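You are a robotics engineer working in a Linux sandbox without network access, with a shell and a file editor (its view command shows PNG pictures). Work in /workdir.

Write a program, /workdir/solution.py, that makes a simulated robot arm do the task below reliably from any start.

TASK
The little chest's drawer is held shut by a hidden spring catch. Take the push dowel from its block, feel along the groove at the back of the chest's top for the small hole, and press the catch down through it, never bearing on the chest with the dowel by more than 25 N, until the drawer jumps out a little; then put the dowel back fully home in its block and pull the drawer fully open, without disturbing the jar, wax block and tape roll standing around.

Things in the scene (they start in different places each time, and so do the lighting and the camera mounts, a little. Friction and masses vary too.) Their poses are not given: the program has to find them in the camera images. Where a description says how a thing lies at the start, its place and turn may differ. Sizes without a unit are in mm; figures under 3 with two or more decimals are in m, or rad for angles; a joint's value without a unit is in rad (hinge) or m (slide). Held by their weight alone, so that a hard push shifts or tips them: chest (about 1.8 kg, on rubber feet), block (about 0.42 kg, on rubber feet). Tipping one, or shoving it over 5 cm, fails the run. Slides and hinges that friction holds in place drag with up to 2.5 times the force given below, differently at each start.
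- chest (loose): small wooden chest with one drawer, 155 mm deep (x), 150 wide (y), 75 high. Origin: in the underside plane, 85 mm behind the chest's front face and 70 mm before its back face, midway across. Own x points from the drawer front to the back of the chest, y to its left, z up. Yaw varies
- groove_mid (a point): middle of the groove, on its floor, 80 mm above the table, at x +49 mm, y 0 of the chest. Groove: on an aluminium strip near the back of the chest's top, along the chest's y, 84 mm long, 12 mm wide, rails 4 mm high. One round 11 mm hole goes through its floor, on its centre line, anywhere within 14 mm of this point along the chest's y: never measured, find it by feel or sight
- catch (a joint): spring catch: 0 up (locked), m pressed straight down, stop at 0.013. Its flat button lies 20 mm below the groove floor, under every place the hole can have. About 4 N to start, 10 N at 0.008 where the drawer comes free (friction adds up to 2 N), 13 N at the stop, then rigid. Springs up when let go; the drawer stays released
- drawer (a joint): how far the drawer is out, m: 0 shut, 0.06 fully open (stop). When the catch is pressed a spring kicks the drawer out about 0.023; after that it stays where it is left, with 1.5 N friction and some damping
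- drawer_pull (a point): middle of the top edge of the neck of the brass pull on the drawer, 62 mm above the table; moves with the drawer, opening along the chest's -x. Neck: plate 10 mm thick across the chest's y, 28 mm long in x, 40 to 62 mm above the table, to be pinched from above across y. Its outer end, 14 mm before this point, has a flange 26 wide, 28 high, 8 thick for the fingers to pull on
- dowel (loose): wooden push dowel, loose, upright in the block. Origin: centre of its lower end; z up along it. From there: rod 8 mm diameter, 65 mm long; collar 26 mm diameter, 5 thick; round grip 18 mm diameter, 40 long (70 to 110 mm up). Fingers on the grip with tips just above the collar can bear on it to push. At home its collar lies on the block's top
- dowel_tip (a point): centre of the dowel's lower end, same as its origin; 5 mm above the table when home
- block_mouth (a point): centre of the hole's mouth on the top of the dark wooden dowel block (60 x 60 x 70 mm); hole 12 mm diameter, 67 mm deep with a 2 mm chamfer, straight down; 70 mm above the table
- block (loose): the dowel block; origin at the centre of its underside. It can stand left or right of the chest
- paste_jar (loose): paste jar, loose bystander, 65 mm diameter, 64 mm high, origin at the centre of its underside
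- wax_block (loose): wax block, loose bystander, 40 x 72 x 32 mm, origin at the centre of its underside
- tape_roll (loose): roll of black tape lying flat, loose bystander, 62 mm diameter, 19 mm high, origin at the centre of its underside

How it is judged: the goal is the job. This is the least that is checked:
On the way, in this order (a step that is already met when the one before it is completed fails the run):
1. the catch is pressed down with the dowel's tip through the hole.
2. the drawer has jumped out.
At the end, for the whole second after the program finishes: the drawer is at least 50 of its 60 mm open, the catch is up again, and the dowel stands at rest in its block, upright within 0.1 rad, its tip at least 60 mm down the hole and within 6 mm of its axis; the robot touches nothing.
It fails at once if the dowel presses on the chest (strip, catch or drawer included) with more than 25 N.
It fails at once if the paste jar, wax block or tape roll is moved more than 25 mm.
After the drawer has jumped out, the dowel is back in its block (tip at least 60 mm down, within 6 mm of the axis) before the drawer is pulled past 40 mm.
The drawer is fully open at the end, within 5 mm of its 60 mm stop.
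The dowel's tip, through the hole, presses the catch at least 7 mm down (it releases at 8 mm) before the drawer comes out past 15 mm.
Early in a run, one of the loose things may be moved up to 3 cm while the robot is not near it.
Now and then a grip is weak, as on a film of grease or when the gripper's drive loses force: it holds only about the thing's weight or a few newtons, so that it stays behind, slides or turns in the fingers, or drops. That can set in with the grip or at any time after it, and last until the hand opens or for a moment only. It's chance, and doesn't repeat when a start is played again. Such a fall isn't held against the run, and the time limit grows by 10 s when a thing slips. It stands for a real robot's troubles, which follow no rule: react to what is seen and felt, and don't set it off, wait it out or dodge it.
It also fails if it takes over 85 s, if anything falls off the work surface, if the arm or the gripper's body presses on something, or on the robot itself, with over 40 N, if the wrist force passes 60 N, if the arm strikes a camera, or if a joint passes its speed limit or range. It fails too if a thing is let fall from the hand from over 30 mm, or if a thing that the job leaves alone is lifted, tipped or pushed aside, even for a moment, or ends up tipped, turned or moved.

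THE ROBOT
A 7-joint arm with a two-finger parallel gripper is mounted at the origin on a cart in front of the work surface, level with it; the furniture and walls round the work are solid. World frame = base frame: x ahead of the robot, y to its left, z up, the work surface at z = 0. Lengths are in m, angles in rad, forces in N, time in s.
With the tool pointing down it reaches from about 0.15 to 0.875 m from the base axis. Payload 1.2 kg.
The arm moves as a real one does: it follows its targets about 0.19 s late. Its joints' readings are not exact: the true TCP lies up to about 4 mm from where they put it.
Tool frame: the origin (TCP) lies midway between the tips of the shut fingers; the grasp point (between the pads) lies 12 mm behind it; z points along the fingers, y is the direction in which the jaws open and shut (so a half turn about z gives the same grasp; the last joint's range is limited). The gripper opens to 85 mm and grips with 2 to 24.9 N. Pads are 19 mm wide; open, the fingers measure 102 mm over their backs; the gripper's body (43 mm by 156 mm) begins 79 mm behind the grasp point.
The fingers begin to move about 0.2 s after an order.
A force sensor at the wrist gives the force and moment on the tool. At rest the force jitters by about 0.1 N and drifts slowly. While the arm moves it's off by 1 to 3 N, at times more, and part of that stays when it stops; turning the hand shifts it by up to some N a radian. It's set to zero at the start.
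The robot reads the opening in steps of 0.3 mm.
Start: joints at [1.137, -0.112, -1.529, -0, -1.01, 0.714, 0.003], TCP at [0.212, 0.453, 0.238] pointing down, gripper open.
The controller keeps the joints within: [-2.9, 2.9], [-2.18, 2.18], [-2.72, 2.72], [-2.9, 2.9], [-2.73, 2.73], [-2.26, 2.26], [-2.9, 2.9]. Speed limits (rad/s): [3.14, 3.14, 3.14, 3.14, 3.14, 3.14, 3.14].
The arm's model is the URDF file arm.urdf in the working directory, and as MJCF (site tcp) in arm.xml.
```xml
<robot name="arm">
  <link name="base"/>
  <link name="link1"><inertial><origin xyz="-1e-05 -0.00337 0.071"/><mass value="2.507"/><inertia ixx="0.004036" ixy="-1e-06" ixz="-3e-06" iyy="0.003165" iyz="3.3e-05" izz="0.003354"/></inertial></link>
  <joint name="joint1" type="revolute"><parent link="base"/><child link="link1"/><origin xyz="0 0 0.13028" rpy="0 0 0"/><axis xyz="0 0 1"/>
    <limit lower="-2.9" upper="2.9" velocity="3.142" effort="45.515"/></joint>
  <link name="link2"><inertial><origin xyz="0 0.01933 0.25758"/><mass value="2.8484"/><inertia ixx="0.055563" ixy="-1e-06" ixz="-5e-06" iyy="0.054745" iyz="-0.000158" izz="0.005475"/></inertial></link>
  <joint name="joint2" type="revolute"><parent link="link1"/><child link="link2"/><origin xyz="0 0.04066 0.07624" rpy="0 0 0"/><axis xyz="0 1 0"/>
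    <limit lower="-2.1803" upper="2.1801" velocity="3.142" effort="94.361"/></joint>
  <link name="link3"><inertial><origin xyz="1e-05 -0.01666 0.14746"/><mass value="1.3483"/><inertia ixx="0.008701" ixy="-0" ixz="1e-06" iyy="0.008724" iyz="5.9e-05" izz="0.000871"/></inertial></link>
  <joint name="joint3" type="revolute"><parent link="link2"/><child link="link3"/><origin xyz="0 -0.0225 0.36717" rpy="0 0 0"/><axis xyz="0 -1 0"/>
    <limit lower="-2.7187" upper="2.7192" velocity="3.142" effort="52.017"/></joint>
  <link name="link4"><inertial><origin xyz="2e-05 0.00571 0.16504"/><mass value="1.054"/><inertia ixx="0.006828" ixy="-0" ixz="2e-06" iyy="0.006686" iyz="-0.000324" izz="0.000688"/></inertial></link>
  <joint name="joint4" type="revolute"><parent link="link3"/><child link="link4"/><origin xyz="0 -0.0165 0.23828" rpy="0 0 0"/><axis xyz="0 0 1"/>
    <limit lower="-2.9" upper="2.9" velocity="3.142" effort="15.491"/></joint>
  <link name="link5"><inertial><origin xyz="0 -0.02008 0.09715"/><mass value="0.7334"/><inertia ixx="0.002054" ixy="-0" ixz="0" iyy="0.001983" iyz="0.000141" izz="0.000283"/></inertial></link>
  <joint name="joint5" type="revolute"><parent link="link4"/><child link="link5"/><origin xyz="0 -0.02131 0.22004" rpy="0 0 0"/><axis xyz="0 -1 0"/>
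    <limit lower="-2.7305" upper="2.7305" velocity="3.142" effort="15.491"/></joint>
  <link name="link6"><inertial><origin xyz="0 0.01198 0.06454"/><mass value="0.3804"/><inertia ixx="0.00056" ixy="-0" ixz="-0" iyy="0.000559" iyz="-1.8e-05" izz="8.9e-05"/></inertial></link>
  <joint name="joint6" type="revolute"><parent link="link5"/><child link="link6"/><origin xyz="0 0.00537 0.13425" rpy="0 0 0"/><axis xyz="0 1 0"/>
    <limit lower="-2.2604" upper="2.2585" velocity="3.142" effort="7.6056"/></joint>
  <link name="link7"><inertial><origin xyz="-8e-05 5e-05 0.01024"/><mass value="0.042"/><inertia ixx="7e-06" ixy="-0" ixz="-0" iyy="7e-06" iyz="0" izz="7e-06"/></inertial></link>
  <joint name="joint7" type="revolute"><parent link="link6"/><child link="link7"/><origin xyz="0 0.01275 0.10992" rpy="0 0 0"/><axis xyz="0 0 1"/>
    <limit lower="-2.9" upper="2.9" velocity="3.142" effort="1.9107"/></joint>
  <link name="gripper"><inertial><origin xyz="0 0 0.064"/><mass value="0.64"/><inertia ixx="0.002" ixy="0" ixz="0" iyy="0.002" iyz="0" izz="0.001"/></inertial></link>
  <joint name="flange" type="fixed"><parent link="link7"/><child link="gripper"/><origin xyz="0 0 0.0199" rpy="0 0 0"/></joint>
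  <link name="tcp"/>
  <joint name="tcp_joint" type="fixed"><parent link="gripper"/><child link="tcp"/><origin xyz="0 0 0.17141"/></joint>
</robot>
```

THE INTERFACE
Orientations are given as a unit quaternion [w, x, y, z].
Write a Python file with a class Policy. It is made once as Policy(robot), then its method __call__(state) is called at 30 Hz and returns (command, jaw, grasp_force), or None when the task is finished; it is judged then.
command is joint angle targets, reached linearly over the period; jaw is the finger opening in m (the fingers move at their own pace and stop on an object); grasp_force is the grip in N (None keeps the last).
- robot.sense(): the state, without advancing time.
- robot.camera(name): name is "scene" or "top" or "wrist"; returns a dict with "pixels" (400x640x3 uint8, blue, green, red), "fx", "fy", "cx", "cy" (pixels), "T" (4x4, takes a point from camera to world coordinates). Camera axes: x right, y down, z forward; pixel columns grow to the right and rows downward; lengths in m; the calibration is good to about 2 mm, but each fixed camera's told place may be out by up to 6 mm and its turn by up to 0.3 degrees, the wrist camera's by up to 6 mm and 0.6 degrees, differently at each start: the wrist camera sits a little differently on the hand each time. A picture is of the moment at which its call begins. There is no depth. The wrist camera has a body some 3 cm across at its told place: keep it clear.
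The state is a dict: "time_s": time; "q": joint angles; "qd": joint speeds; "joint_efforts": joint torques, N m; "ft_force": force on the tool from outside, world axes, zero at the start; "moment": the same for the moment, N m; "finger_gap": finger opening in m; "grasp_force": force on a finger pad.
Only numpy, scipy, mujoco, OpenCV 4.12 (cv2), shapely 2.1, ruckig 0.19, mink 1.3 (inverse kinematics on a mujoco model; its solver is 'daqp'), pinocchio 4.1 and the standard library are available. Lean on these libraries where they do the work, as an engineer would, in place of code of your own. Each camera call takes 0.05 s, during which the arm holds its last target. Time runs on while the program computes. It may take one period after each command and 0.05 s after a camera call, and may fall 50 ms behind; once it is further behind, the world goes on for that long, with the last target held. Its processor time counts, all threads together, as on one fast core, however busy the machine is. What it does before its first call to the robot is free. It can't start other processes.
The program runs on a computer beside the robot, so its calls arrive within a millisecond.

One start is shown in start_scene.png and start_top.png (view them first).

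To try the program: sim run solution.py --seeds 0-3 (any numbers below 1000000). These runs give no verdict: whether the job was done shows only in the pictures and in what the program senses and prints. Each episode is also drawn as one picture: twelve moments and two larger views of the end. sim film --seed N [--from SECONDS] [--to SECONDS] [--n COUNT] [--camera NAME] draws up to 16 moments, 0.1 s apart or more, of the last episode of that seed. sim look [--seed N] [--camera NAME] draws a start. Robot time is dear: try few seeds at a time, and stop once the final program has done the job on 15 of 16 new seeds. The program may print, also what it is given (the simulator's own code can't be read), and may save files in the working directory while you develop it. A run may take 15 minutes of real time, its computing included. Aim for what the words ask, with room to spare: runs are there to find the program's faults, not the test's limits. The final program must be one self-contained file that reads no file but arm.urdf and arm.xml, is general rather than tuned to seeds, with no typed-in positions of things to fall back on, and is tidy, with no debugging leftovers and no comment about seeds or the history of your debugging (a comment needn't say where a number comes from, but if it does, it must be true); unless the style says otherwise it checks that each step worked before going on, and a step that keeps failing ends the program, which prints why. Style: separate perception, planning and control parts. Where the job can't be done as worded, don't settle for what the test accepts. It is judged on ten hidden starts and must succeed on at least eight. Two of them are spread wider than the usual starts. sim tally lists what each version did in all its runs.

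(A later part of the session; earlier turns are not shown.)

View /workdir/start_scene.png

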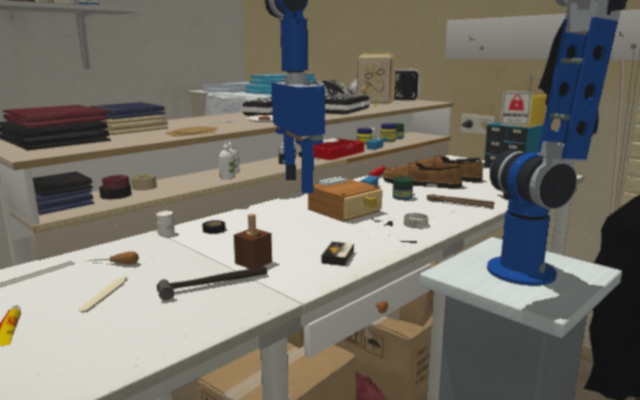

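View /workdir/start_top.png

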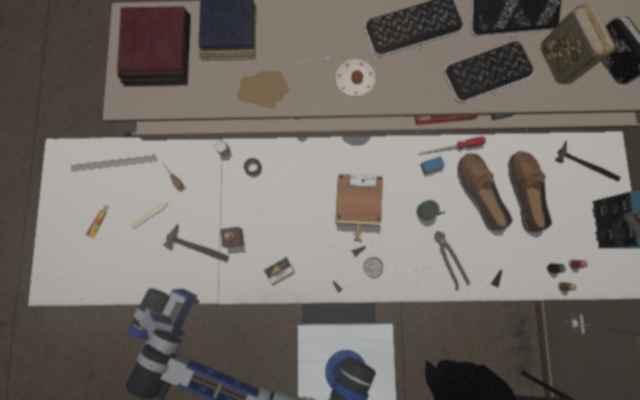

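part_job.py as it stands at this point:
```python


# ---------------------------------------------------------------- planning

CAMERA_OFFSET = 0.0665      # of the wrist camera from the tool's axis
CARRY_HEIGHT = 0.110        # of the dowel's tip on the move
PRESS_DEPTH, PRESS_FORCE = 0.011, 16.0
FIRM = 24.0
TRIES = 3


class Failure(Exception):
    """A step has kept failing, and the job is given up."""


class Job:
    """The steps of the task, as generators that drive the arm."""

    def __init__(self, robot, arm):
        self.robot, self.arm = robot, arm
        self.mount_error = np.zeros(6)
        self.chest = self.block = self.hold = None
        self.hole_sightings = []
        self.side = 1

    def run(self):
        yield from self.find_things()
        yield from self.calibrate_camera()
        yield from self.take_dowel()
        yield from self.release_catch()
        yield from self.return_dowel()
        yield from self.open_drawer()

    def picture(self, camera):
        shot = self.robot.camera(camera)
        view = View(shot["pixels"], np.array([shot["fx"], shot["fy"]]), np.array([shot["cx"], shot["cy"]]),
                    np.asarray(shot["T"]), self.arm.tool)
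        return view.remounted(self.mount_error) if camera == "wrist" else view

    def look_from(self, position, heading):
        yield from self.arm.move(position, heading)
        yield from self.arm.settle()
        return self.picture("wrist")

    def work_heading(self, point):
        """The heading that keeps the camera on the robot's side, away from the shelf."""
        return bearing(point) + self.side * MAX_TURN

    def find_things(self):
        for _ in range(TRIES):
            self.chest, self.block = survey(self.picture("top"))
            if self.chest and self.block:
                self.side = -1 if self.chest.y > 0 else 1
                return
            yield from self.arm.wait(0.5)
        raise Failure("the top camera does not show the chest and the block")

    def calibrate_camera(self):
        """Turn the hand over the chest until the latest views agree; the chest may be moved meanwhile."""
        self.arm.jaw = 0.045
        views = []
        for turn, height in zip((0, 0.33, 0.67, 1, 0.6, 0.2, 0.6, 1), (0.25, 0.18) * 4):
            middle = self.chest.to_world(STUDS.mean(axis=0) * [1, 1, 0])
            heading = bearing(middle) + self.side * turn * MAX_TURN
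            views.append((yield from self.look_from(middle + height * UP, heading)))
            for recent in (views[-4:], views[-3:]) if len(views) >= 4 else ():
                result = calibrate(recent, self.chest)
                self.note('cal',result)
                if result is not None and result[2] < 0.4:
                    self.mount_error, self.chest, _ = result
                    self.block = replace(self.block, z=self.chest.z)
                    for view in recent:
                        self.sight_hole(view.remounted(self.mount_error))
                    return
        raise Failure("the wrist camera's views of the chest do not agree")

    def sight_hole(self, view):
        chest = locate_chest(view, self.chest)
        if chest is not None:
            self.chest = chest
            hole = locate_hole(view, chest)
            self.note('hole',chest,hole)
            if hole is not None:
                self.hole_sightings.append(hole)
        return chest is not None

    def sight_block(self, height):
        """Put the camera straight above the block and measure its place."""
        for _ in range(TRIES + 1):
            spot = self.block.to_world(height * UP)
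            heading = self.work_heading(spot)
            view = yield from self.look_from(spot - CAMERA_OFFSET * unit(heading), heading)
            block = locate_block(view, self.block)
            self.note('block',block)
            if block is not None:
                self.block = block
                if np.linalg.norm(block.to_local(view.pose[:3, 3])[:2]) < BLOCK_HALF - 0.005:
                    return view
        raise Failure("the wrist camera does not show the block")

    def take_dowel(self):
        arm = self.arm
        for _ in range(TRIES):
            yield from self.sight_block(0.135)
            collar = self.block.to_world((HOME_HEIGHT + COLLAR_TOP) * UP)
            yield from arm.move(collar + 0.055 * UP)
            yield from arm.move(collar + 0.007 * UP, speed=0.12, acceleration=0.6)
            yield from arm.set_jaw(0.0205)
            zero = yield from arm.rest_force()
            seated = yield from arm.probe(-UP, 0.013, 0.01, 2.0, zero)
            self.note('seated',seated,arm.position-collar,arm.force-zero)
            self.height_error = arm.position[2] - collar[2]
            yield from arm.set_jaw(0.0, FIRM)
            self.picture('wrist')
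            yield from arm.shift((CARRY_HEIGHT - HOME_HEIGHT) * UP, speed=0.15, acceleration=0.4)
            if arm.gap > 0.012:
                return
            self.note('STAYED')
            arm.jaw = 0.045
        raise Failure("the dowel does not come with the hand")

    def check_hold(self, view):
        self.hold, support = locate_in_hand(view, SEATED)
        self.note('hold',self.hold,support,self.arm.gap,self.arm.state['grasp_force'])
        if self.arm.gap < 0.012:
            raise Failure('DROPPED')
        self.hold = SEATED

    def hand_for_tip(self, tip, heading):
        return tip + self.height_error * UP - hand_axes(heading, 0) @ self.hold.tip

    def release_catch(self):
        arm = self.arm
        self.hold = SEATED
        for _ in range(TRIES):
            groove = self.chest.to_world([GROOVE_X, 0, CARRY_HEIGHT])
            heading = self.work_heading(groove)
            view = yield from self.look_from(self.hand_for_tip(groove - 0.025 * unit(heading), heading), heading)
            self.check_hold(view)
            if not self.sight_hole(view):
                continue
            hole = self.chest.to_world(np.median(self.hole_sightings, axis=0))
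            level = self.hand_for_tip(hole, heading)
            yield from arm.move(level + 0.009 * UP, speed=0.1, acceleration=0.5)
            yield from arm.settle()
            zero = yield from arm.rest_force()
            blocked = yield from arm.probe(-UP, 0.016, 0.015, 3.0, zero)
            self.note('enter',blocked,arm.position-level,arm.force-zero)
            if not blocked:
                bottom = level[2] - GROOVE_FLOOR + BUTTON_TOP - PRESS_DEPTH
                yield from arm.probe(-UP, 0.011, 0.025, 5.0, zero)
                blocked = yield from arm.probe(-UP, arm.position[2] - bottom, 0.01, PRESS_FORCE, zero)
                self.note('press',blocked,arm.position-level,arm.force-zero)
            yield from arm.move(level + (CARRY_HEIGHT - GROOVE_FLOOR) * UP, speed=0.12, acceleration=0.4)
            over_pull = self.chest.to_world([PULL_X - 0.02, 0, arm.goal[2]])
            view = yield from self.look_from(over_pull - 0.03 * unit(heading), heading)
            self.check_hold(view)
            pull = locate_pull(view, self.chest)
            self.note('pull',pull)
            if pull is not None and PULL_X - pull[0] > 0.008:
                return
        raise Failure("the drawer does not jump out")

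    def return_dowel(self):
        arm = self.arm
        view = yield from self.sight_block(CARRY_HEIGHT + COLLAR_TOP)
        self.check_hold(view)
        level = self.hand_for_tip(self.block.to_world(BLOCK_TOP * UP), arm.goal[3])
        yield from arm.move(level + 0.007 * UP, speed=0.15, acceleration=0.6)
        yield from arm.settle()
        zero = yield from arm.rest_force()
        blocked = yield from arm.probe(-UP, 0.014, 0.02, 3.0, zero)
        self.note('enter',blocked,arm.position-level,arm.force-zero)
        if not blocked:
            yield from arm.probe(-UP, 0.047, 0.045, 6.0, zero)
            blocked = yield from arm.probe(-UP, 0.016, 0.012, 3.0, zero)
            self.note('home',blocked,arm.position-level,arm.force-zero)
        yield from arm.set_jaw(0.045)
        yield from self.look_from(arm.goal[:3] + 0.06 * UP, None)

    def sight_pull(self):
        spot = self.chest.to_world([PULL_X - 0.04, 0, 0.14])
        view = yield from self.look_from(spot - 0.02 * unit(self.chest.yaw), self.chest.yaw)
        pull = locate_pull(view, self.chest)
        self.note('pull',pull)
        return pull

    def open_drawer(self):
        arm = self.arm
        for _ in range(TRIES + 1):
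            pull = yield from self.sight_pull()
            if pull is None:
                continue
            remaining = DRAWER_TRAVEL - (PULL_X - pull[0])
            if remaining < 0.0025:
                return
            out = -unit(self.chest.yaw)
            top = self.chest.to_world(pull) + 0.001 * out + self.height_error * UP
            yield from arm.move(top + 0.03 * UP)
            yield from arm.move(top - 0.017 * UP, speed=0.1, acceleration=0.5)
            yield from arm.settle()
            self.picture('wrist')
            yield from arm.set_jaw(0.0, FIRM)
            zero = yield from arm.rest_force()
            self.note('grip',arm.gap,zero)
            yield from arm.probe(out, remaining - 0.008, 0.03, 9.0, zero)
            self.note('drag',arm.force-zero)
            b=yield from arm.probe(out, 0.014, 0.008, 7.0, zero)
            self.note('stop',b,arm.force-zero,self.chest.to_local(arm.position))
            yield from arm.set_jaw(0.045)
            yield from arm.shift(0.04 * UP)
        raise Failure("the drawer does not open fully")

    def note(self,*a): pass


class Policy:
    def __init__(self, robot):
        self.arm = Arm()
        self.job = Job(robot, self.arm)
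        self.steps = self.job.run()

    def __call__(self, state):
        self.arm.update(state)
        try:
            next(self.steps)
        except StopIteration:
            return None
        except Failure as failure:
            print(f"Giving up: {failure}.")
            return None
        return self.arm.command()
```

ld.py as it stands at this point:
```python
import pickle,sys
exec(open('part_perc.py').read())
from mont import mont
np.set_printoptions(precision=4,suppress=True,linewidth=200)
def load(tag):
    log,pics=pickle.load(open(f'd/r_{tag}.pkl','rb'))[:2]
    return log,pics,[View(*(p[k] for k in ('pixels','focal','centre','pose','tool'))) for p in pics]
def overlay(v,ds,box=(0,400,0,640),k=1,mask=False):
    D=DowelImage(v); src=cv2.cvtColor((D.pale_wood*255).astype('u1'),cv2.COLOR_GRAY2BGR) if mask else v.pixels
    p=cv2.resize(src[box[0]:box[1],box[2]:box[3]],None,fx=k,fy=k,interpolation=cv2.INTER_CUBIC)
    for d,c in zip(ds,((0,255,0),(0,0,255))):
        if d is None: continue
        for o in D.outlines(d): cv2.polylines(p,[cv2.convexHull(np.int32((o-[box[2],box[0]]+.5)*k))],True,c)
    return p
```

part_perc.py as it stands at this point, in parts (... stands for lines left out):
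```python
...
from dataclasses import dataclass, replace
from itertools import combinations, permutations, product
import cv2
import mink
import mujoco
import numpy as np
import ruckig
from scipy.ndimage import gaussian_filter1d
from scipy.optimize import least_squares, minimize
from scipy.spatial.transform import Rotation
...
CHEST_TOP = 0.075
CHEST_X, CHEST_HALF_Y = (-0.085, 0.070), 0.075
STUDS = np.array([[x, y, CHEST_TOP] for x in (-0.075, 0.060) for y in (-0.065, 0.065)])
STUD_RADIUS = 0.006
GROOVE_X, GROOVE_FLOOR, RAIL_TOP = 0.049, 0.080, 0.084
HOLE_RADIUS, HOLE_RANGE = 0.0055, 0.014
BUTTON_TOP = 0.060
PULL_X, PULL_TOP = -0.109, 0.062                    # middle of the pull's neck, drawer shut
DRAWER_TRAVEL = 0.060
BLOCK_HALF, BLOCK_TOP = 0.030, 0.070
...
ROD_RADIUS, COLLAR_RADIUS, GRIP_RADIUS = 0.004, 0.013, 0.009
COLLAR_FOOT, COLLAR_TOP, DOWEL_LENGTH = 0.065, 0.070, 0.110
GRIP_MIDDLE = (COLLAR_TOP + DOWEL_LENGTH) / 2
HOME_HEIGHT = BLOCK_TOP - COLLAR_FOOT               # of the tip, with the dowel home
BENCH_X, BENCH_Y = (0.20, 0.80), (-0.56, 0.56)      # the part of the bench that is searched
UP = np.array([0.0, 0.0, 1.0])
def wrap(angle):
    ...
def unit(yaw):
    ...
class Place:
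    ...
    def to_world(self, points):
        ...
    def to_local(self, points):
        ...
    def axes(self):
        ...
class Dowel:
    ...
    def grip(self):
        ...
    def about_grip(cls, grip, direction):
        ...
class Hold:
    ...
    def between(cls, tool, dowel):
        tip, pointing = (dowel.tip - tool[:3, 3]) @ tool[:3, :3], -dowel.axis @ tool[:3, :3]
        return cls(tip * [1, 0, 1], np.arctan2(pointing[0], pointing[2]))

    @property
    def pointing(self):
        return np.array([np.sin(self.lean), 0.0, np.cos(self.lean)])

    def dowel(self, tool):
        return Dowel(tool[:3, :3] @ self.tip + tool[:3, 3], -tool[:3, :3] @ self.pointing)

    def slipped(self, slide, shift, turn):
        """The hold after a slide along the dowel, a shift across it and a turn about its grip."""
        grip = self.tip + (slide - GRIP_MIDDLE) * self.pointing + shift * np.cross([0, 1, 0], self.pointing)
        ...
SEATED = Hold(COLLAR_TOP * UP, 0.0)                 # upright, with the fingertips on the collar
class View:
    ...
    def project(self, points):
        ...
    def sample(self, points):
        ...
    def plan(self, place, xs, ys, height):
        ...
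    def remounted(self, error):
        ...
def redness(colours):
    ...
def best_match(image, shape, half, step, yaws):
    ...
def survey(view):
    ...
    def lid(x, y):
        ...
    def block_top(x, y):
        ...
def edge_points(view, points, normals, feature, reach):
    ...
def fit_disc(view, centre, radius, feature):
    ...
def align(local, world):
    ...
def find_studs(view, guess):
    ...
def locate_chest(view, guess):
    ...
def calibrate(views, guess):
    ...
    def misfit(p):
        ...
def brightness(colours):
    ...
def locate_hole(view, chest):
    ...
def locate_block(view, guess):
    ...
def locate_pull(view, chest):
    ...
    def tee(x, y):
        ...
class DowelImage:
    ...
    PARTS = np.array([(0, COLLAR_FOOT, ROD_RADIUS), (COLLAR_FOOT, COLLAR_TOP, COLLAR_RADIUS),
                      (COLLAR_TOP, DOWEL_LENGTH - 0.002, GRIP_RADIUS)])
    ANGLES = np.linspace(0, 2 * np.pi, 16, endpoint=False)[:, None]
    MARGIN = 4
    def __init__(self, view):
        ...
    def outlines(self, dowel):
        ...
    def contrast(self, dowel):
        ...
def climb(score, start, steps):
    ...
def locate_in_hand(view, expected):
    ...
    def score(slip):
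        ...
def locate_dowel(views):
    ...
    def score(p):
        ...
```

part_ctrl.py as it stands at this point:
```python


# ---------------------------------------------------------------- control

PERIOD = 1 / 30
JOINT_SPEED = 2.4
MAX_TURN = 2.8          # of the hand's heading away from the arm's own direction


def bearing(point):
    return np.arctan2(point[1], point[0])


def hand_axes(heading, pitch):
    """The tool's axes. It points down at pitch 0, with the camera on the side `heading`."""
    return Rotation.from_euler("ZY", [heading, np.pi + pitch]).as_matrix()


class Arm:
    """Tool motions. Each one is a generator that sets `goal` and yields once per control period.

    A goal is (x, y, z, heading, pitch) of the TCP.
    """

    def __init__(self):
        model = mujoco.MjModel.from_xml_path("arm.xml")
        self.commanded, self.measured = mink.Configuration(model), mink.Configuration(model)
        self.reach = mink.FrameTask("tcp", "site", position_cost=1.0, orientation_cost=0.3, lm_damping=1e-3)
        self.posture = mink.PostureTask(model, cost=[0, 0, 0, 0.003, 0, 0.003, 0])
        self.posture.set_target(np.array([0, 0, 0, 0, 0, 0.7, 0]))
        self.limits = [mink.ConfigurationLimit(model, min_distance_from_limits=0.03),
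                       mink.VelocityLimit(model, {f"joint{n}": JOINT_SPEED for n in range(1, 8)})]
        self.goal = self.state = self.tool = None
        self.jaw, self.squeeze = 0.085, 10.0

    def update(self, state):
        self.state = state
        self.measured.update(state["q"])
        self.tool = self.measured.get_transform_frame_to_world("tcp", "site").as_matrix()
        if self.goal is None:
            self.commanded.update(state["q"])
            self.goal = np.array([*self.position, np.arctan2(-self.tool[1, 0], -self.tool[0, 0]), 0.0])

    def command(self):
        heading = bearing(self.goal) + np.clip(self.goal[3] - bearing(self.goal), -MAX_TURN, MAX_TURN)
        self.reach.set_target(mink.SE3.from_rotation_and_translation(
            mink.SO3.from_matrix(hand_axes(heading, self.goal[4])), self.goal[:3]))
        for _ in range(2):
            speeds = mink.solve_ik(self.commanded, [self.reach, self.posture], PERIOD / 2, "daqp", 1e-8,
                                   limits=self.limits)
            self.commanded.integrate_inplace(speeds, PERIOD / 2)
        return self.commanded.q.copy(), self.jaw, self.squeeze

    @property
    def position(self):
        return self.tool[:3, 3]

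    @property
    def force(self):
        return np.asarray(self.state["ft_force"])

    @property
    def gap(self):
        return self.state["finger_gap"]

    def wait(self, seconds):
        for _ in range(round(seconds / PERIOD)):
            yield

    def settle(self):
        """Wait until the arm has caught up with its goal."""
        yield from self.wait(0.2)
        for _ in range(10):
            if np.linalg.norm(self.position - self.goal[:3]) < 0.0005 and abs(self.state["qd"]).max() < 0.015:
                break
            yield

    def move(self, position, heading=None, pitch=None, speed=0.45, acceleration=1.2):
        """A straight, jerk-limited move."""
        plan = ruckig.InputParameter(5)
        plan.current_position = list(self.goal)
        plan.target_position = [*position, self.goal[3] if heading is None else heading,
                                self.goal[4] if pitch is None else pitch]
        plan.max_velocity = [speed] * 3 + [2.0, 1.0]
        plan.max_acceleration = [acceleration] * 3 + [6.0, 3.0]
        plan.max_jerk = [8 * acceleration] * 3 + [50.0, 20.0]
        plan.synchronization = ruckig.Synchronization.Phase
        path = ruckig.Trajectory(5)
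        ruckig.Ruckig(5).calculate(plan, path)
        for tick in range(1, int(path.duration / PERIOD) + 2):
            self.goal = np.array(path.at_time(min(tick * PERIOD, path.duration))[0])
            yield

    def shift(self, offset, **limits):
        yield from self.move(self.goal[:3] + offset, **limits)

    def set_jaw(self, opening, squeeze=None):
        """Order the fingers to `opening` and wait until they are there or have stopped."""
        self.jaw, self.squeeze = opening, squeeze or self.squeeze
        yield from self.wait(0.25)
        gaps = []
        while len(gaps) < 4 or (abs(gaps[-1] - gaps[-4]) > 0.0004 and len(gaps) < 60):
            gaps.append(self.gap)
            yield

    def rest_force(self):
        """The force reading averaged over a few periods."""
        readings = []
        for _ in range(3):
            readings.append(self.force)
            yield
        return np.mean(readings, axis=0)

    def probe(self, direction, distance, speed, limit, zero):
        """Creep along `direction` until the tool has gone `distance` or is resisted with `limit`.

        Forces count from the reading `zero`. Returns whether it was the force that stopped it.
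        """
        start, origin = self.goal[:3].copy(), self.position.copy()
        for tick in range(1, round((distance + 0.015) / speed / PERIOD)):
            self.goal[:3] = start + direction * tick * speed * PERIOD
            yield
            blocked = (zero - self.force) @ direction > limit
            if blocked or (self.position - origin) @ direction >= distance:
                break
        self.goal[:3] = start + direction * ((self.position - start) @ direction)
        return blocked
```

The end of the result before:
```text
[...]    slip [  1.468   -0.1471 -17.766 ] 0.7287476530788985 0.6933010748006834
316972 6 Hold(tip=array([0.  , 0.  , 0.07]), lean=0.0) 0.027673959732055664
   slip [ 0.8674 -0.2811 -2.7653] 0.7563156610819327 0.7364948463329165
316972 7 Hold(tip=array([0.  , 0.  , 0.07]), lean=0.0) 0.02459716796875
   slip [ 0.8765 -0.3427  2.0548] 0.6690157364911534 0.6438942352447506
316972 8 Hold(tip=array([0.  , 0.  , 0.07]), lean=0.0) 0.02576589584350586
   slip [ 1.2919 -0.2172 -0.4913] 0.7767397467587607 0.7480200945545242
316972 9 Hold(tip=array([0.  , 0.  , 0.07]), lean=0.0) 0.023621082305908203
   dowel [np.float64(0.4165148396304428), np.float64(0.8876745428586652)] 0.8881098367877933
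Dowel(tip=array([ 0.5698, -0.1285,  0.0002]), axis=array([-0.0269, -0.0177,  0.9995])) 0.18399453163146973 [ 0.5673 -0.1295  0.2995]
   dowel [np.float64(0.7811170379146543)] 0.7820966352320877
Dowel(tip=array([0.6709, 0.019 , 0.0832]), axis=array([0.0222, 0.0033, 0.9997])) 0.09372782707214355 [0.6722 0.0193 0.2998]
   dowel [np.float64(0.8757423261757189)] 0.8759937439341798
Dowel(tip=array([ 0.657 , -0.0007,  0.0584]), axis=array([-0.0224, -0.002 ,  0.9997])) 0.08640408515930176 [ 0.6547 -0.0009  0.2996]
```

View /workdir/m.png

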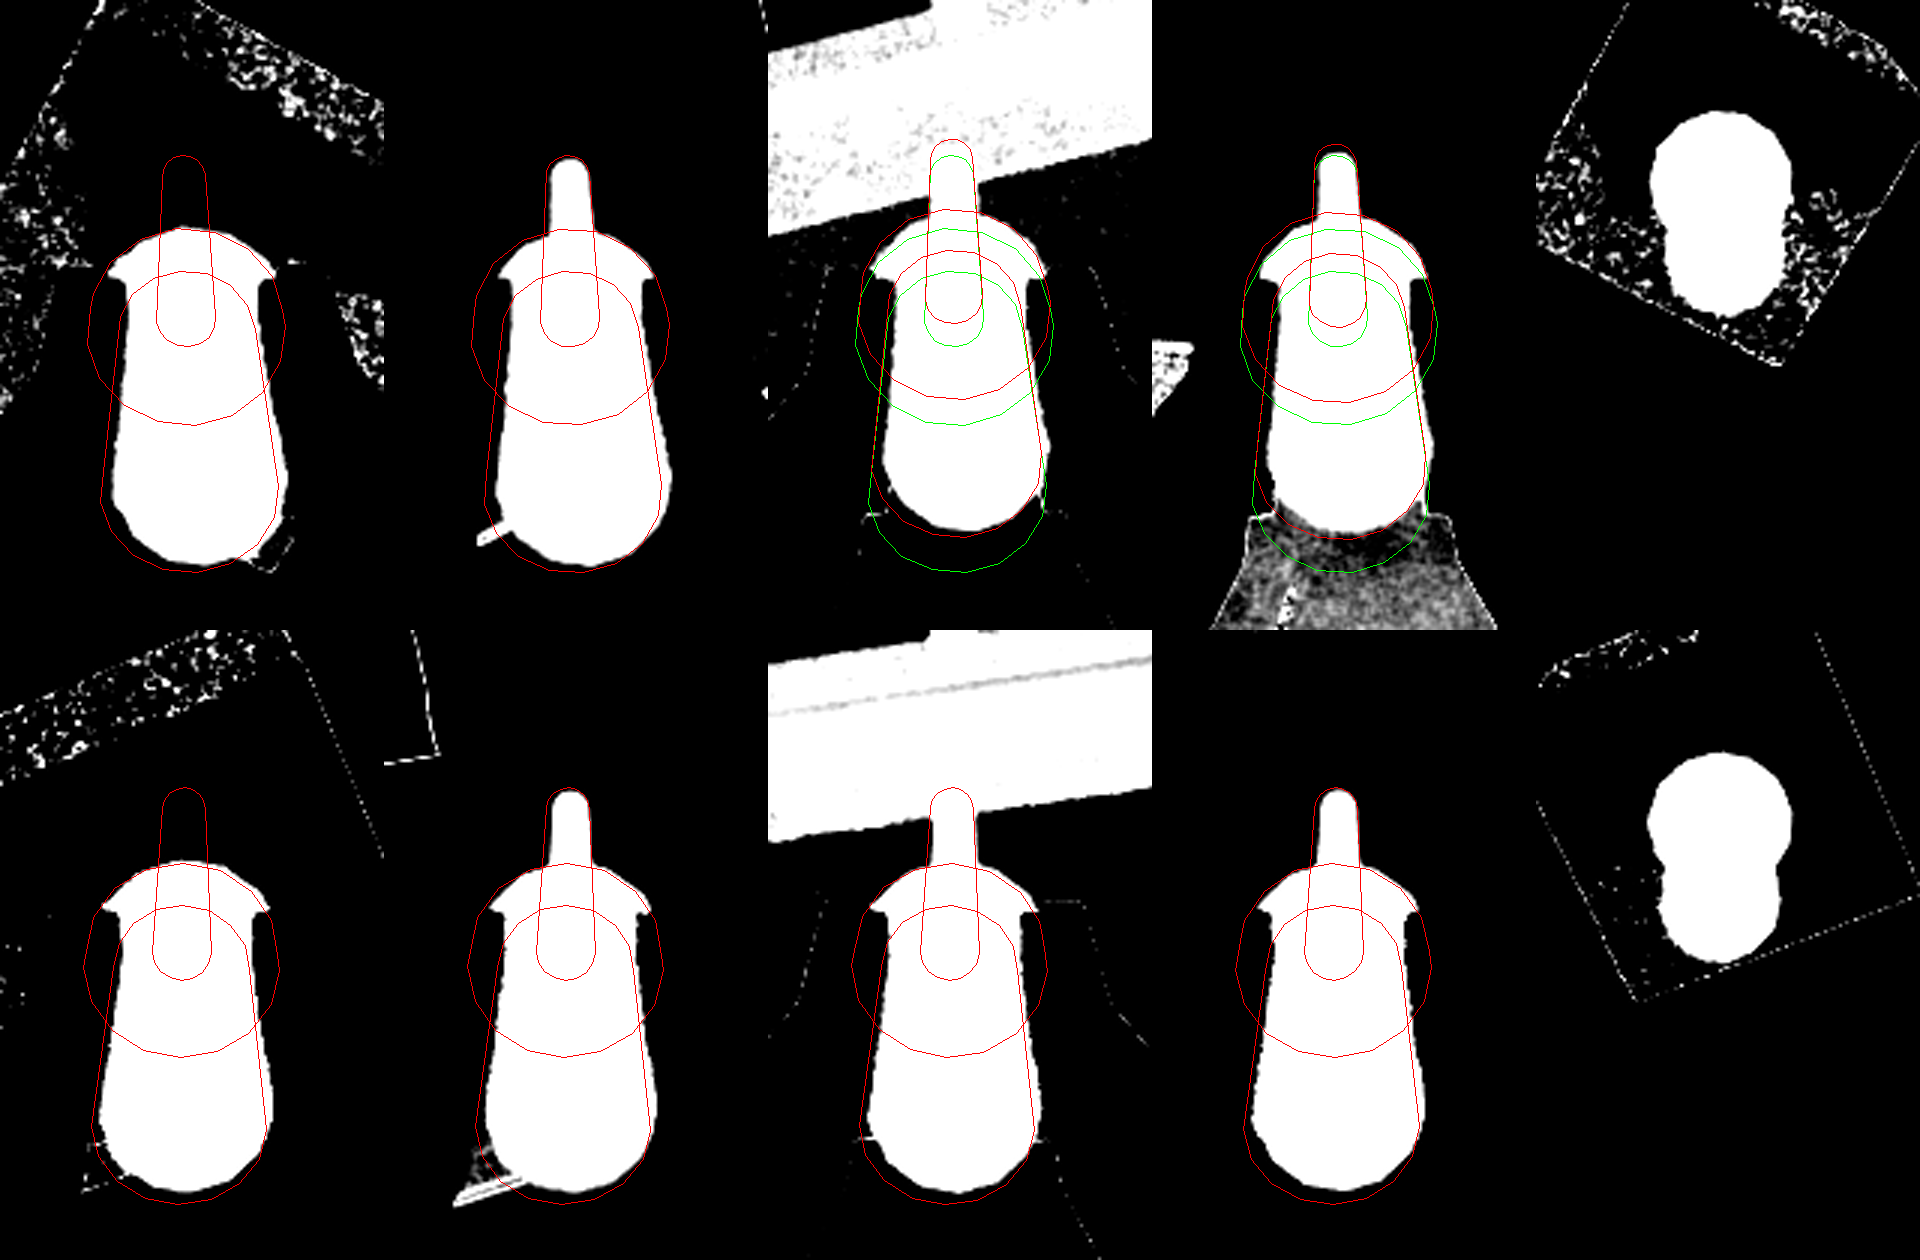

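```bash
cd /workdir; cat >> part_ctrl.py <<'E'

    def feel(self, target, floor, zero):
        """Drag the tool level to `target` under light pressure.

        Returns True as soon as it sinks below the height `floor` or catches on something.
        """
        for _ in range(round(5 / PERIOD)):
            push = self.force - zero
            if self.position[2] < floor or np.hypot(*push[:2]) > 6.0:
                return True
            left = target[:2] - self.goal[:2]
            if np.hypot(*left) < 1e-5:
                break
            if push[2] > 1.5:
                self.goal[:2] += left * min(1, 0.008 * PERIOD / np.hypot(*left))
            self.goal[2] += np.clip(0.002 * (push[2] - 4.0), -0.008, 0.008) * PERIOD
            yield
        return False
E
python3 - <<'E'
s=open('part_job.py').read()
pol=s[s.index("class Policy"):]
s='''

# ---------------------------------------------------------------- planning

CAMERA_OFFSET = 0.0665      # of the wrist camera from the tool's axis
CARRY_HEIGHT = 0.125        # of the dowel's tip: it clears the chest even if it slides in the fingers
PRESS_DEPTH, PRESS_FORCE = 0.011, 16.0
AJAR, FIRM = 0.045, 24.0    # finger opening for an approach, and grip force
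TRIES = 3


class Failure(Exception):
    """A step has kept failing, and the job is given up."""


class Dropped(Exception):
    """The dowel is neither in the fingers nor known to be home."""


class Job:
    """The steps of the task, as generators that drive the arm."""

    def __init__(self, robot, arm):
        self.robot, self.arm = robot, arm
        self.mount_error = np.zeros(6)
        self.height_error = 0.0         # of the arm's readings, felt on the dowel's collar
        self.chest = self.block = None
        self.hole_sightings = []
        self.side = 1                   # which way the hand turns to bring its camera round
        self.hold = SEATED
        self.presses, self.released = 0, False

    def run(self):
        yield from self.find_things()
        yield from self.calibrate_camera()
        lost = False
        for _ in range(TRIES + 2):
            try:
                yield from self.use_dowel(lost)
                lost = False
            except Dropped:
                print("The dowel has slipped out; looking for it.")
                lost = True
                continue
            if self.released:
                yield from self.open_drawer()
                return
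            if self.presses >= TRIES:
                raise Failure("the drawer does not jump out")
        raise Failure("the dowel keeps slipping")

    def use_dowel(self, lost):
        """Fetch the dowel, press the catch if that is still to do and the hold allows it, and put it home."""
        if lost:
            dowel = yield from self.search_for_dowel()
            if np.linalg.norm(self.block.to_local(dowel.grip) - (HOME_HEIGHT + GRIP_MIDDLE) * UP) < 0.012:
                return
            yield from self.retrieve(dowel)
        else:
            yield from self.take_from_block()
        yield from self.while_held(self.release_catch())
        yield from self.while_held(self.insert_in_block())
        yield from self.leave_at_home()

    # Looking

    def picture(self, camera):
        shot = self.robot.camera(camera)
        view = View(shot["pixels"], np.array([shot["fx"], shot["fy"]]), np.array([shot["cx"], shot["cy"]]),
                    np.asarray(shot["T"]), self.arm.tool)
        return view.remounted(self.mount_error) if camera == "wrist" else view

    def look_from(self, position, heading, pitch=0.0):
        yield from self.arm.move(position, heading, pitch)
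        yield from self.arm.settle()
        return self.picture("wrist")

    def work_heading(self, point):
        """The heading that keeps the camera on the robot's side, away from the shelf."""
        return bearing(point) + self.side * MAX_TURN

    def find_things(self):
        for _ in range(TRIES):
            self.chest, self.block = survey(self.picture("top"))
            self.note('survey',self.chest,self.block)
            if self.chest and self.block:
                self.side = -1 if self.chest.y > 0 else 1
                return
            yield from self.arm.wait(0.5)
        raise Failure("the top camera does not show the chest and the block")

    def calibrate_camera(self):
        """Turn the hand over the chest until the latest views agree; the chest may be moved meanwhile."""
        self.arm.jaw = AJAR
        views = []
        for turn, height in zip((0, 0.33, 0.67, 1, 0.6, 0.2, 0.6, 1), (0.25, 0.18) * 4):
            middle = self.chest.to_world(STUDS.mean(axis=0) * [1, 1, 0])
            heading = bearing(middle) + self.side * turn * MAX_TURN
            views.append((yield from self.look_from(middle + height * UP, heading)))
            for recent in (views[-4:], views[-3:]) if len(views) >= 4 else ():
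                result = calibrate(recent, self.chest)
                self.note('cal',result)
                if result is not None and result[2] < 0.4:
                    self.mount_error, self.chest, _ = result
                    self.block = replace(self.block, z=self.chest.z)
                    for view in recent:
                        self.sight_hole(view.remounted(self.mount_error))
                    return
        raise Failure("the wrist camera's views of the chest do not agree")

    def sight_hole(self, view):
        """Update the chest's place and note where the hole shows."""
        self.chest = locate_chest(view, self.chest) or self.chest
        hole = locate_hole(view, self.chest)
        self.note('hole',self.chest,hole)
        if hole is not None:
            self.hole_sightings.append(hole)

    def hole(self):
        """The hole's place in the world; the middle of the groove, to feel from, if it was never seen."""
        return self.chest.to_world(np.median(self.hole_sightings or [[GROOVE_X, 0, GROOVE_FLOOR]], axis=0))

    def sight_block(self, height):
        """Put the camera straight above the block and measure its place."""
        for attempt in range(TRIES + 1):
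            spot = self.block.to_world(height * UP)
            heading = self.work_heading(spot)
            view = yield from self.look_from(spot - CAMERA_OFFSET * unit(heading), heading)
            block = locate_block(view, self.block)
            self.note('block',block)
            if block is None:
                height += 0.02
                continue
            self.block = block
            if np.linalg.norm(block.to_local(view.pose[:3, 3])[:2]) < BLOCK_HALF - 0.005:
                return view
        raise Failure("the wrist camera does not show the block")

    def sight_pull(self, position, heading):
        """The pull's place in the chest's frame, or None; notes whether the drawer has come out."""
        view = yield from self.look_from(position, heading)
        self.chest = locate_chest(view, self.chest) or self.chest
        pull = locate_pull(view, self.chest)
        self.note('pull',self.chest,pull)
        self.released |= pull is not None and PULL_X - pull[0] > 0.008
        return pull

    # Handling the dowel

    def while_held(self, steps):
        """Run `steps`, but break off as soon as the fingers close on nothing."""
        for _ in steps:
            yield
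            if self.arm.gap < 0.012:
                raise Dropped

    def check_hold(self, view):
        self.hold = locate_in_hand(view, self.hold)
        self.note('hold',self.hold,self.arm.gap,self.arm.state['grasp_force'])

    def hand_for(self, tip, heading):
        """(position, heading, pitch) of the hand that stands the held dowel upright with its tip at `tip`."""
        pitch = -self.hold.lean
        return tip + self.height_error * UP - hand_axes(heading, pitch) @ self.hold.tip, heading, pitch

    def tip_height(self):
        return self.hold.dowel(self.arm.tool).tip[2] - self.height_error - self.chest.z

    def raise_dowel(self):
        yield from self.arm.shift(max(CARRY_HEIGHT - self.tip_height(), 0) * UP, speed=0.15, acceleration=0.4)

    def grip_upright(self, collar, margin):
        """Come down round a standing dowel, feel for its collar from `margin` above, and grip it."""
        arm = self.arm
        yield from arm.move(collar + 0.06 * UP, self.work_heading(collar), 0.0)
        yield from arm.move(collar + margin * UP, speed=0.12, acceleration=0.6)
        yield from arm.set_jaw(2 * GRIP_RADIUS + 0.0025)
        zero = yield from arm.rest_force()
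        touched = yield from arm.probe(-UP, 2 * margin, 0.01, 2.0, zero)
        self.note('seated',touched,arm.position-collar,arm.force-zero)
        yield from arm.set_jaw(0.0, FIRM)
        self.hold = SEATED
        return touched

    def take_from_block(self):
        yield from self.sight_block(0.135)
        collar = self.block.to_world((HOME_HEIGHT + COLLAR_TOP) * UP)
        touched = yield from self.grip_upright(collar, 0.007)
        if touched and abs(self.arm.position[2] - collar[2]) < 0.005:
            self.height_error = self.arm.position[2] - collar[2]
        yield from self.while_held(self.raise_dowel())

    def release_catch(self):
        """Press the catch until the drawer is seen to be out, unless the dowel needs a new grip first."""
        arm = self.arm
        while not self.released and self.presses < TRIES and self.hold.fit_to_press:
            hole = self.hole()
            heading = self.work_heading(hole)
            beyond = hole + 0.018 * unit(bearing(hole)) + (CARRY_HEIGHT - GROOVE_FLOOR) * UP
            view = yield from self.look_from(*self.hand_for(beyond, heading))
            self.sight_hole(view)
            self.check_hold(view)
            if not self.hold.fit_to_press:
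                return
            across = (0, 0.0025, -0.0025)[self.presses] * unit(self.chest.yaw)
            yield from self.press_through(self.hole() + across, heading)
            yield from self.raise_dowel()
            yield from self.sight_pull(self.chest.to_world([-0.06, 0, arm.goal[2]]), heading)

    def press_through(self, hole, heading):
        arm = self.arm
        yield from arm.move(*self.hand_for(hole + (CARRY_HEIGHT - GROOVE_FLOOR) * UP, heading), speed=0.1)
        yield from arm.settle()
        zero = yield from arm.rest_force()
        entered = GROOVE_FLOOR - 0.006
        blocked = (yield from arm.probe(-UP, self.tip_height() - RAIL_TOP - 0.008, 0.03, 4.0, zero)) or (
            yield from arm.probe(-UP, self.tip_height() - entered, 0.018, 3.0, zero))
        self.note('enter',blocked,self.hold.dowel(arm.tool).tip-hole,arm.force-zero)
        if blocked:
            self.check_hold(self.picture("wrist"))
            if self.tip_height() > entered and not (yield from self.feel_for_hole(hole, zero)):
                self.presses += 1
                return
        yield from arm.probe(-UP, self.tip_height() - BUTTON_TOP - 0.003, 0.025, 5.0, zero)
        b=yield from arm.probe(-UP, self.tip_height() - BUTTON_TOP + PRESS_DEPTH, 0.01, PRESS_FORCE, zero)
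        self.note('press',b,self.hold.dowel(arm.tool).tip-hole,arm.force-zero)
        self.presses += 1

    def feel_for_hole(self, hole, zero):
        """Slide the tip to where the hole should be, then along the groove, until it drops in."""
        arm = self.arm
        centre = arm.goal[:3] + hole - self.hold.dowel(arm.tool).tip
        along = unit(self.chest.yaw + np.pi / 2)
        floor = min(arm.position[2] - 0.002, arm.position[2] - self.tip_height() + GROOVE_FLOOR - 0.002)
        ends = np.array([1, -1]) * (HOLE_RANGE + 0.006) - self.chest.to_local(hole)[1]
        for offset in (0, 0.006, -0.006, *ends[::-1]):
            if (yield from arm.feel(centre + offset * along, floor, zero)):
                self.note('felt',self.hold.dowel(arm.tool).tip-hole,arm.force-zero)
                arm.goal[:2] = arm.position[:2]
                return True
        self.note('not felt',self.hold.dowel(arm.tool).tip-hole,arm.force-zero)
        return False

    def insert_in_block(self):
        arm = self.arm
        if abs(self.hold.lean) < 0.3:
            view = yield from self.sight_block(CARRY_HEIGHT + COLLAR_TOP)
            heading = arm.goal[3]
        else:
            above = self.block.to_world(CARRY_HEIGHT * UP)
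            heading = bearing(above) + self.side * SLANT_TURN
            view = yield from self.look_from(*self.hand_for(above, heading))
        self.check_hold(view)
        mouth = self.block.to_world(BLOCK_TOP * UP)
        yield from arm.move(*self.hand_for(mouth + 0.04 * UP, heading), speed=0.2, acceleration=0.8)
        for offset in [0] + [0.005 * unit(heading + k * np.pi / 3) for k in (0, 3, 1, 4, 2, 5)]:
            yield from arm.move(arm.goal[:3] * UP + self.hand_for(mouth + offset, heading)[0] * [1, 1, 0], speed=0.1)
            yield from arm.settle()
            zero = yield from arm.rest_force()
            for level, speed, limit in ((BLOCK_TOP + 0.008, 0.04, 5.0), (BLOCK_TOP - 0.007, 0.02, 4.0),
                                        (HOME_HEIGHT + 0.01, 0.045, 7.0), (HOME_HEIGHT - 0.008, 0.012, 3.5)):
                if (yield from arm.probe(-UP, self.tip_height() - level, speed, limit, zero)):
                    break
            self.note('home',self.hold.dowel(arm.tool).tip-mouth,arm.force-zero)
            if self.tip_height() > HOME_HEIGHT + 0.01:
                self.check_hold(self.picture("wrist"))
            if self.tip_height() < HOME_HEIGHT + 0.015:
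                return
            yield from arm.shift((BLOCK_TOP + 0.008 - self.tip_height()) * UP, speed=0.1, acceleration=0.5)
        raise Failure("the dowel does not go into its block")

    def leave_at_home(self):
        arm = self.arm
        yield from arm.set_jaw(AJAR)
        yield from arm.move([*arm.goal[:2], self.block.z + 0.145])
        view = yield from self.look_from(self.block.to_world(0.145 * UP), arm.goal[3])
        contrast=DowelImage(view).contrast(Dowel(self.block.to_world(HOME_HEIGHT * UP), UP))
        self.note('at home',contrast)
        if contrast < 0.4:
            raise Dropped

    # Getting a dropped dowel back

    def search_for_dowel(self):
        """Let go, rise, and look round the place where the dowel was lost."""
        arm = self.arm
        place = arm.position * [1, 1, 0]
        yield from arm.set_jaw(0.085)
        yield from arm.move([*arm.goal[:2], 0.26])
        heading = self.work_heading(place)
        ahead, aside = unit(bearing(place)), unit(heading + np.pi / 2)
        for reach, swing in ((-0.04, 0), (-0.18, 0), (0, 0.16), (0, -0.16), (-0.04, 0)):
            centre = place + reach * ahead + swing * aside + 0.28 * UP
            views = []
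            for offset in (-0.06, 0.06):
                views.append((yield from self.look_from(centre + offset * aside, heading)))
            dowel = locate_dowel(views)
            self.note('found',dowel)
            if dowel is not None:
                return dowel
        raise Failure("the dropped dowel cannot be found")

    def retrieve(self, dowel):
        """Pick the dowel up so that it can be held upright."""
        if dowel.axis[2] > 0.95:
            self.arm.jaw = AJAR
            yield from self.grip_upright(dowel.tip + COLLAR_TOP * dowel.axis, 0.012)
        else:
            towards_tip = bearing(-dowel.axis)
            turn = wrap(towards_tip - bearing(dowel.grip))
            if abs(turn) > MAX_TURN or (dowel.axis[2] < 0.5 and abs(turn) < np.pi - MAX_TURN * 0.85):
                turn = wrap(turn + np.pi)
            yield from self.grip_fallen(dowel, bearing(dowel.grip) + turn, 0.0)
            if abs(self.hold.lean) > 1.05:
                yield from self.while_held(self.lay_on_lid())
                yield from self.regrip_aslant()
        yield from self.while_held(self.raise_dowel())

    def grip_fallen(self, dowel, heading, pitch):
        """Reach down beside the grip until the pads cover it or the fingertips touch what it lies on."""
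        arm = self.arm
        if dowel.grip[0] + 0.03 + 0.06 * abs(np.sin(heading)) > BENCH_X[1] - 0.01:
            raise Failure("the dropped dowel lies too near the shelf to be picked up")
        arm.jaw = 0.032
        yield from arm.move([*dowel.grip[:2], max(dowel.grip[2] + 0.04, 0.11)], heading, pitch)
        yield from arm.settle()
        zero = yield from arm.rest_force()
        blocked = (yield from arm.probe(-UP, arm.position[2] - dowel.grip[2] - 0.012, 0.06, 8.0, zero)) or (
            yield from arm.probe(-UP, arm.position[2] - dowel.grip[2] + 0.013, 0.015, 3.0, zero))
        self.note('reach',blocked,arm.position-dowel.grip,arm.force-zero)
        if arm.position[2] > dowel.grip[2] + 0.005:
            raise Dropped
        if blocked:
            yield from arm.shift(0.002 * UP)
        yield from arm.set_jaw(0.0, FIRM)
        self.hold = Hold.between(arm.tool, replace(dowel, tip=dowel.tip + self.height_error * UP))
        self.note('fallen hold',self.hold,arm.gap)

    def lay_on_lid(self):
        """Lay the dowel across the chest's lid, where nothing is in the way of a slanting hand."""
        arm = self.arm
        yield from arm.move([*arm.goal[:2], 0.14], speed=0.2, acceleration=0.6)
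        heading = self.chest.yaw + np.copysign(np.pi / 2, arm.goal[3] - bearing(arm.goal))
        towards_tip = -np.sign(self.hold.lean) * unit(heading)
        pitch = np.clip(np.copysign(np.pi / 2 + REST_TILT, self.hold.lean) - self.hold.lean, -0.5, 0.5)
        spot = self.chest.to_world([-0.03, 0, 0]) - 0.025 * towards_tip
        yield from arm.move(spot + 0.14 * UP, heading, pitch)
        yield from arm.move(spot + (CHEST_TOP + 0.02) * UP, speed=0.12, acceleration=0.6)
        yield from arm.settle()
        zero = yield from arm.rest_force()
        b=yield from arm.probe(-UP, 0.025, 0.015, 2.5, zero)
        self.note('laid',b,self.hold.dowel(arm.tool),arm.force-zero)

    def regrip_aslant(self):
        """Let the laid dowel settle and take it again with the hand leaning back from its tip."""
        arm = self.arm
        laid = self.hold.dowel(arm.tool)
        yield from arm.shift(0.002 * UP)
        yield from arm.set_jaw(0.032)
        yield from arm.shift(0.03 * UP)
        heading = bearing(arm.goal) + wrap(bearing(-laid.axis) - bearing(arm.goal))
        rest = CHEST_TOP + COLLAR_RADIUS - (GRIP_MIDDLE - COLLAR_TOP) * np.sin(REST_TILT)
        resting = Dowel.about_grip(laid.grip * [1, 1, 0] + (self.chest.z + rest) * UP,
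                                   -unit(heading) - np.tan(REST_TILT) * UP)
        yield from self.grip_fallen(resting, heading, -SLANT)
        yield from self.while_held(arm.shift(0.04 * UP, speed=0.15, acceleration=0.5))

    # The drawer

    def open_drawer(self):
        arm = self.arm
        for attempt in range(TRIES + 1):
            pull = yield from self.sight_pull(self.chest.to_world([PULL_X - 0.055, 0, 0.145 + 0.01 * attempt]),
                                              self.chest.yaw)
            if pull is None:
                continue
            remaining = DRAWER_TRAVEL - (PULL_X - pull[0])
            if remaining < 0.0025:
                return
            if attempt < TRIES:
                yield from self.pull_out(self.chest.to_world(pull), remaining)
        raise Failure("the drawer does not open fully")

    def pull_out(self, neck, remaining):
        """Pinch the neck just behind the flange and draw the drawer to its stop."""
        arm = self.arm
        out = -unit(self.chest.yaw)
        yield from arm.move(neck + 0.001 * out + (self.height_error + 0.025) * UP)
        yield from arm.settle()
        zero = yield from arm.rest_force()
        if not (yield from arm.probe(-UP, 0.039, 0.05, 8.0, zero)):
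            yield from arm.settle()
            yield from arm.set_jaw(0.0, FIRM)
            zero = yield from arm.rest_force()
            self.note('grip',arm.gap,self.chest.to_local(arm.position))
            if arm.gap > 0.006:
                yield from arm.probe(out, remaining - 0.008, 0.03, 9.0, zero)
                b=yield from arm.probe(out, 0.014, 0.008, 7.0, zero)
                self.note('stop',b,arm.force-zero,self.chest.to_local(arm.position))
            yield from arm.set_jaw(AJAR)
        yield from arm.shift(0.04 * UP)

    def note(self,*a): pass


'''
s=s.replace("TRIES = 3\n","""REST_TILT = np.arcsin((COLLAR_RADIUS - GRIP_RADIUS) / (DOWEL_LENGTH - COLLAR_TOP))  # lying on collar and grip
SLANT = 0.75                # the hand's pitch for taking a lying dowel
SLANT_TURN = 2.3            # its turn from the arm's direction when it then holds the dowel upright
TRIES = 3
""",1)
open('part_job.py','w').write(s+pol)
s=open('part_perc.py').read()
s=s.replace('''    def dowel(self, tool):''','''    @property
    def fit_to_press(self):
        return abs(self.lean) < 0.12 and self.tip[2] < GRIP_MIDDLE

    def dowel(self, tool):''')
open('part_perc.py','w').write(s)
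s=open('part_ctrl.py').read()
s=s.replace("""        start, origin = self.goal[:3].copy(), self.position.copy()
""","""        if distance <= 0:
            return False
        start, origin = self.goal[:3].copy(), self.position.copy()
""")
open('part_ctrl.py','w').write(s)
E
cat > mk.sh <<'E'
cat part_perc.py part_ctrl.py part_job.py part_dev.py $1 > dev.py
E
cat > ikt.py <<'E'
from ld import *
exec(open('part_ctrl.py').read())
q0=np.array([1.137,-0.112,-1.529,0,-1.01,0.714,0.003])
def go(a,*args):
    mx=0;me=0
    for _ in a.move(*args):
        q=a.commanded.q.copy(); q2=a.command()[0]; mx=max(mx,abs(q2-q).max()*30)
        T=a.commanded.get_transform_frame_to_world('tcp','site').as_matrix(); me=max(me,np.linalg.norm(T[:3,3]-a.goal[:3]))
    ang=Rotation.from_matrix(T[:3,:3].T@hand_axes(*a.goal[3:])).magnitude()
    return 'v%.1f e%.1f a%.3f q%s'%(mx,me*1e3,ang,q2.round(2))
for bl in ((.40,-.17),(.62,-.32),(.6,.32),(.43,.3)):
  for sd in (1,-1):
    for turn in (2.3,):
        a=Arm(); a.update(dict(q=q0)); go(a,[.6,0,.12],sd*1.57,0); r=go(a,[.6,0,.12],sd*1.57,-.75)
        print(bl,sd,r,'|',go(a,[*bl,.2],bearing(bl)+sd*turn,.92),'|',go(a,[*bl,.09]),'|',go(a,[*bl,.14],None,0))
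E
python3 ikt.py
```

```text
(0.4, -0.17) 1 v1.0 e0.0 a0.000 q[-0.44  0.37 -1.43  0.67 -1.    0.69 -2.05] | v1.0 e0.0 a0.000 q[ 0.43 -0.62 -2.3  -0.91 -0.91  0.67 -1.42] | v0.5 e0.0 a0.000 q[ 0.4  -0.5  -2.46 -0.94 -0.76  0.64 -1.22] | v1.4 e0.1 a0.000 q[-0.4  -0.3  -1.9  -0.   -0.84  0.7  -2.3 ]
(0.4, -0.17) -1 v1.0 e0.0 a0.000 q[ 0.44  0.37 -1.44 -0.67 -0.99  0.69  2.06] | v1.3 e0.0 a0.000 q[-1.24 -0.62 -2.29  0.91 -0.92  0.68  1.42] | v0.5 e0.0 a0.000 q[-1.21 -0.5  -2.45  0.93 -0.76  0.64  1.23] | v1.4 e0.1 a0.000 q[-0.4  -0.3  -1.9   0.   -0.84  0.7   2.3 ]
(0.62, -0.32) 1 v1.0 e0.0 a0.000 q[-0.44  0.37 -1.43  0.67 -1.    0.69 -2.05] | v1.1 e0.0 a0.000 q[-0.06  0.05 -1.79 -0.97 -0.51  0.65 -1.53] | v0.5 e0.0 a0.000 q[-0.07  0.18 -1.88 -1.07 -0.44  0.6  -1.33] | v1.5 e0.1 a0.000 q[-0.47  0.43 -1.13 -0.   -0.88  0.7  -2.3 ]
(0.62, -0.32) -1 v1.0 e0.0 a0.000 q[ 0.44  0.37 -1.44 -0.67 -0.99  0.69  2.06] | v1.1 e0.0 a0.000 q[-0.89  0.05 -1.78  0.97 -0.51  0.65  1.54] | v0.5 e0.0 a0.000 q[-0.89  0.18 -1.87  1.06 -0.45  0.6   1.34] | v1.6 e0.1 a0.000 q[-0.47  0.43 -1.13  0.   -0.88  0.7   2.3 ]
(0.6, 0.32) 1 v1.0 e0.0 a0.000 q[-0.44  0.37 -1.43  0.67 -1.    0.69 -2.05] | v1.1 e0.0 a0.000 q[ 0.92  0.01 -1.84 -0.97 -0.51  0.65 -1.52] | v0.5 e0.0 a0.000 q[ 0.91  0.14 -1.93 -1.07 -0.45  0.6  -1.32] | v1.4 e0.1 a0.000 q[ 0.49  0.38 -1.2  -0.   -0.86  0.7  -2.3 ]
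(0.6, 0.32) -1 v1.0 e0.0 a0.000 q[ 0.44  0.37 -1.44 -0.67 -0.99  0.69  2.06] | v1.1 e0.0 a0.000 q[ 0.06  0.01 -1.83  0.97 -0.52  0.66  1.53] | v0.5 e0.0 a0.000 q[ 0.07  0.14 -1.92  1.06 -0.45  0.6   1.33] | v1.5 e0.1 a0.000 q[ 0.49  0.38 -1.2   0.   -0.86  0.7   2.3 ]
(0.43, 0.3) 1 v1.0 e0.0 a0.000 q[-0.44  0.37 -1.43  0.67 -1.    0.69 -2.05] | v1.1 e0.0 a0.000 q[ 1.24 -0.39 -2.17 -0.94 -0.69  0.68 -1.46] | v0.6 e0.0 a0.000 q[ 1.22 -0.25 -2.29 -1.01 -0.58  0.62 -1.25] | v1.4 e0.1 a0.000 q[ 0.61 -0.05 -1.69 -0.   -0.81  0.7  -2.3 ]
(0.43, 0.3) -1 v1.0 e0.0 a0.000 q[ 0.44  0.37 -1.44 -0.67 -0.99  0.69  2.06] | v1.1 e0.0 a0.000 q[-0.02 -0.39 -2.16  0.94 -0.69  0.68  1.47] | v0.6 e0.0 a0.000 q[-0.   -0.25 -2.28  1.   -0.59  0.62  1.26] | v1.4 e0.1 a0.000 q[ 0.61 -0.05 -1.69  0.   -0.81  0.7   2.3 ]
```

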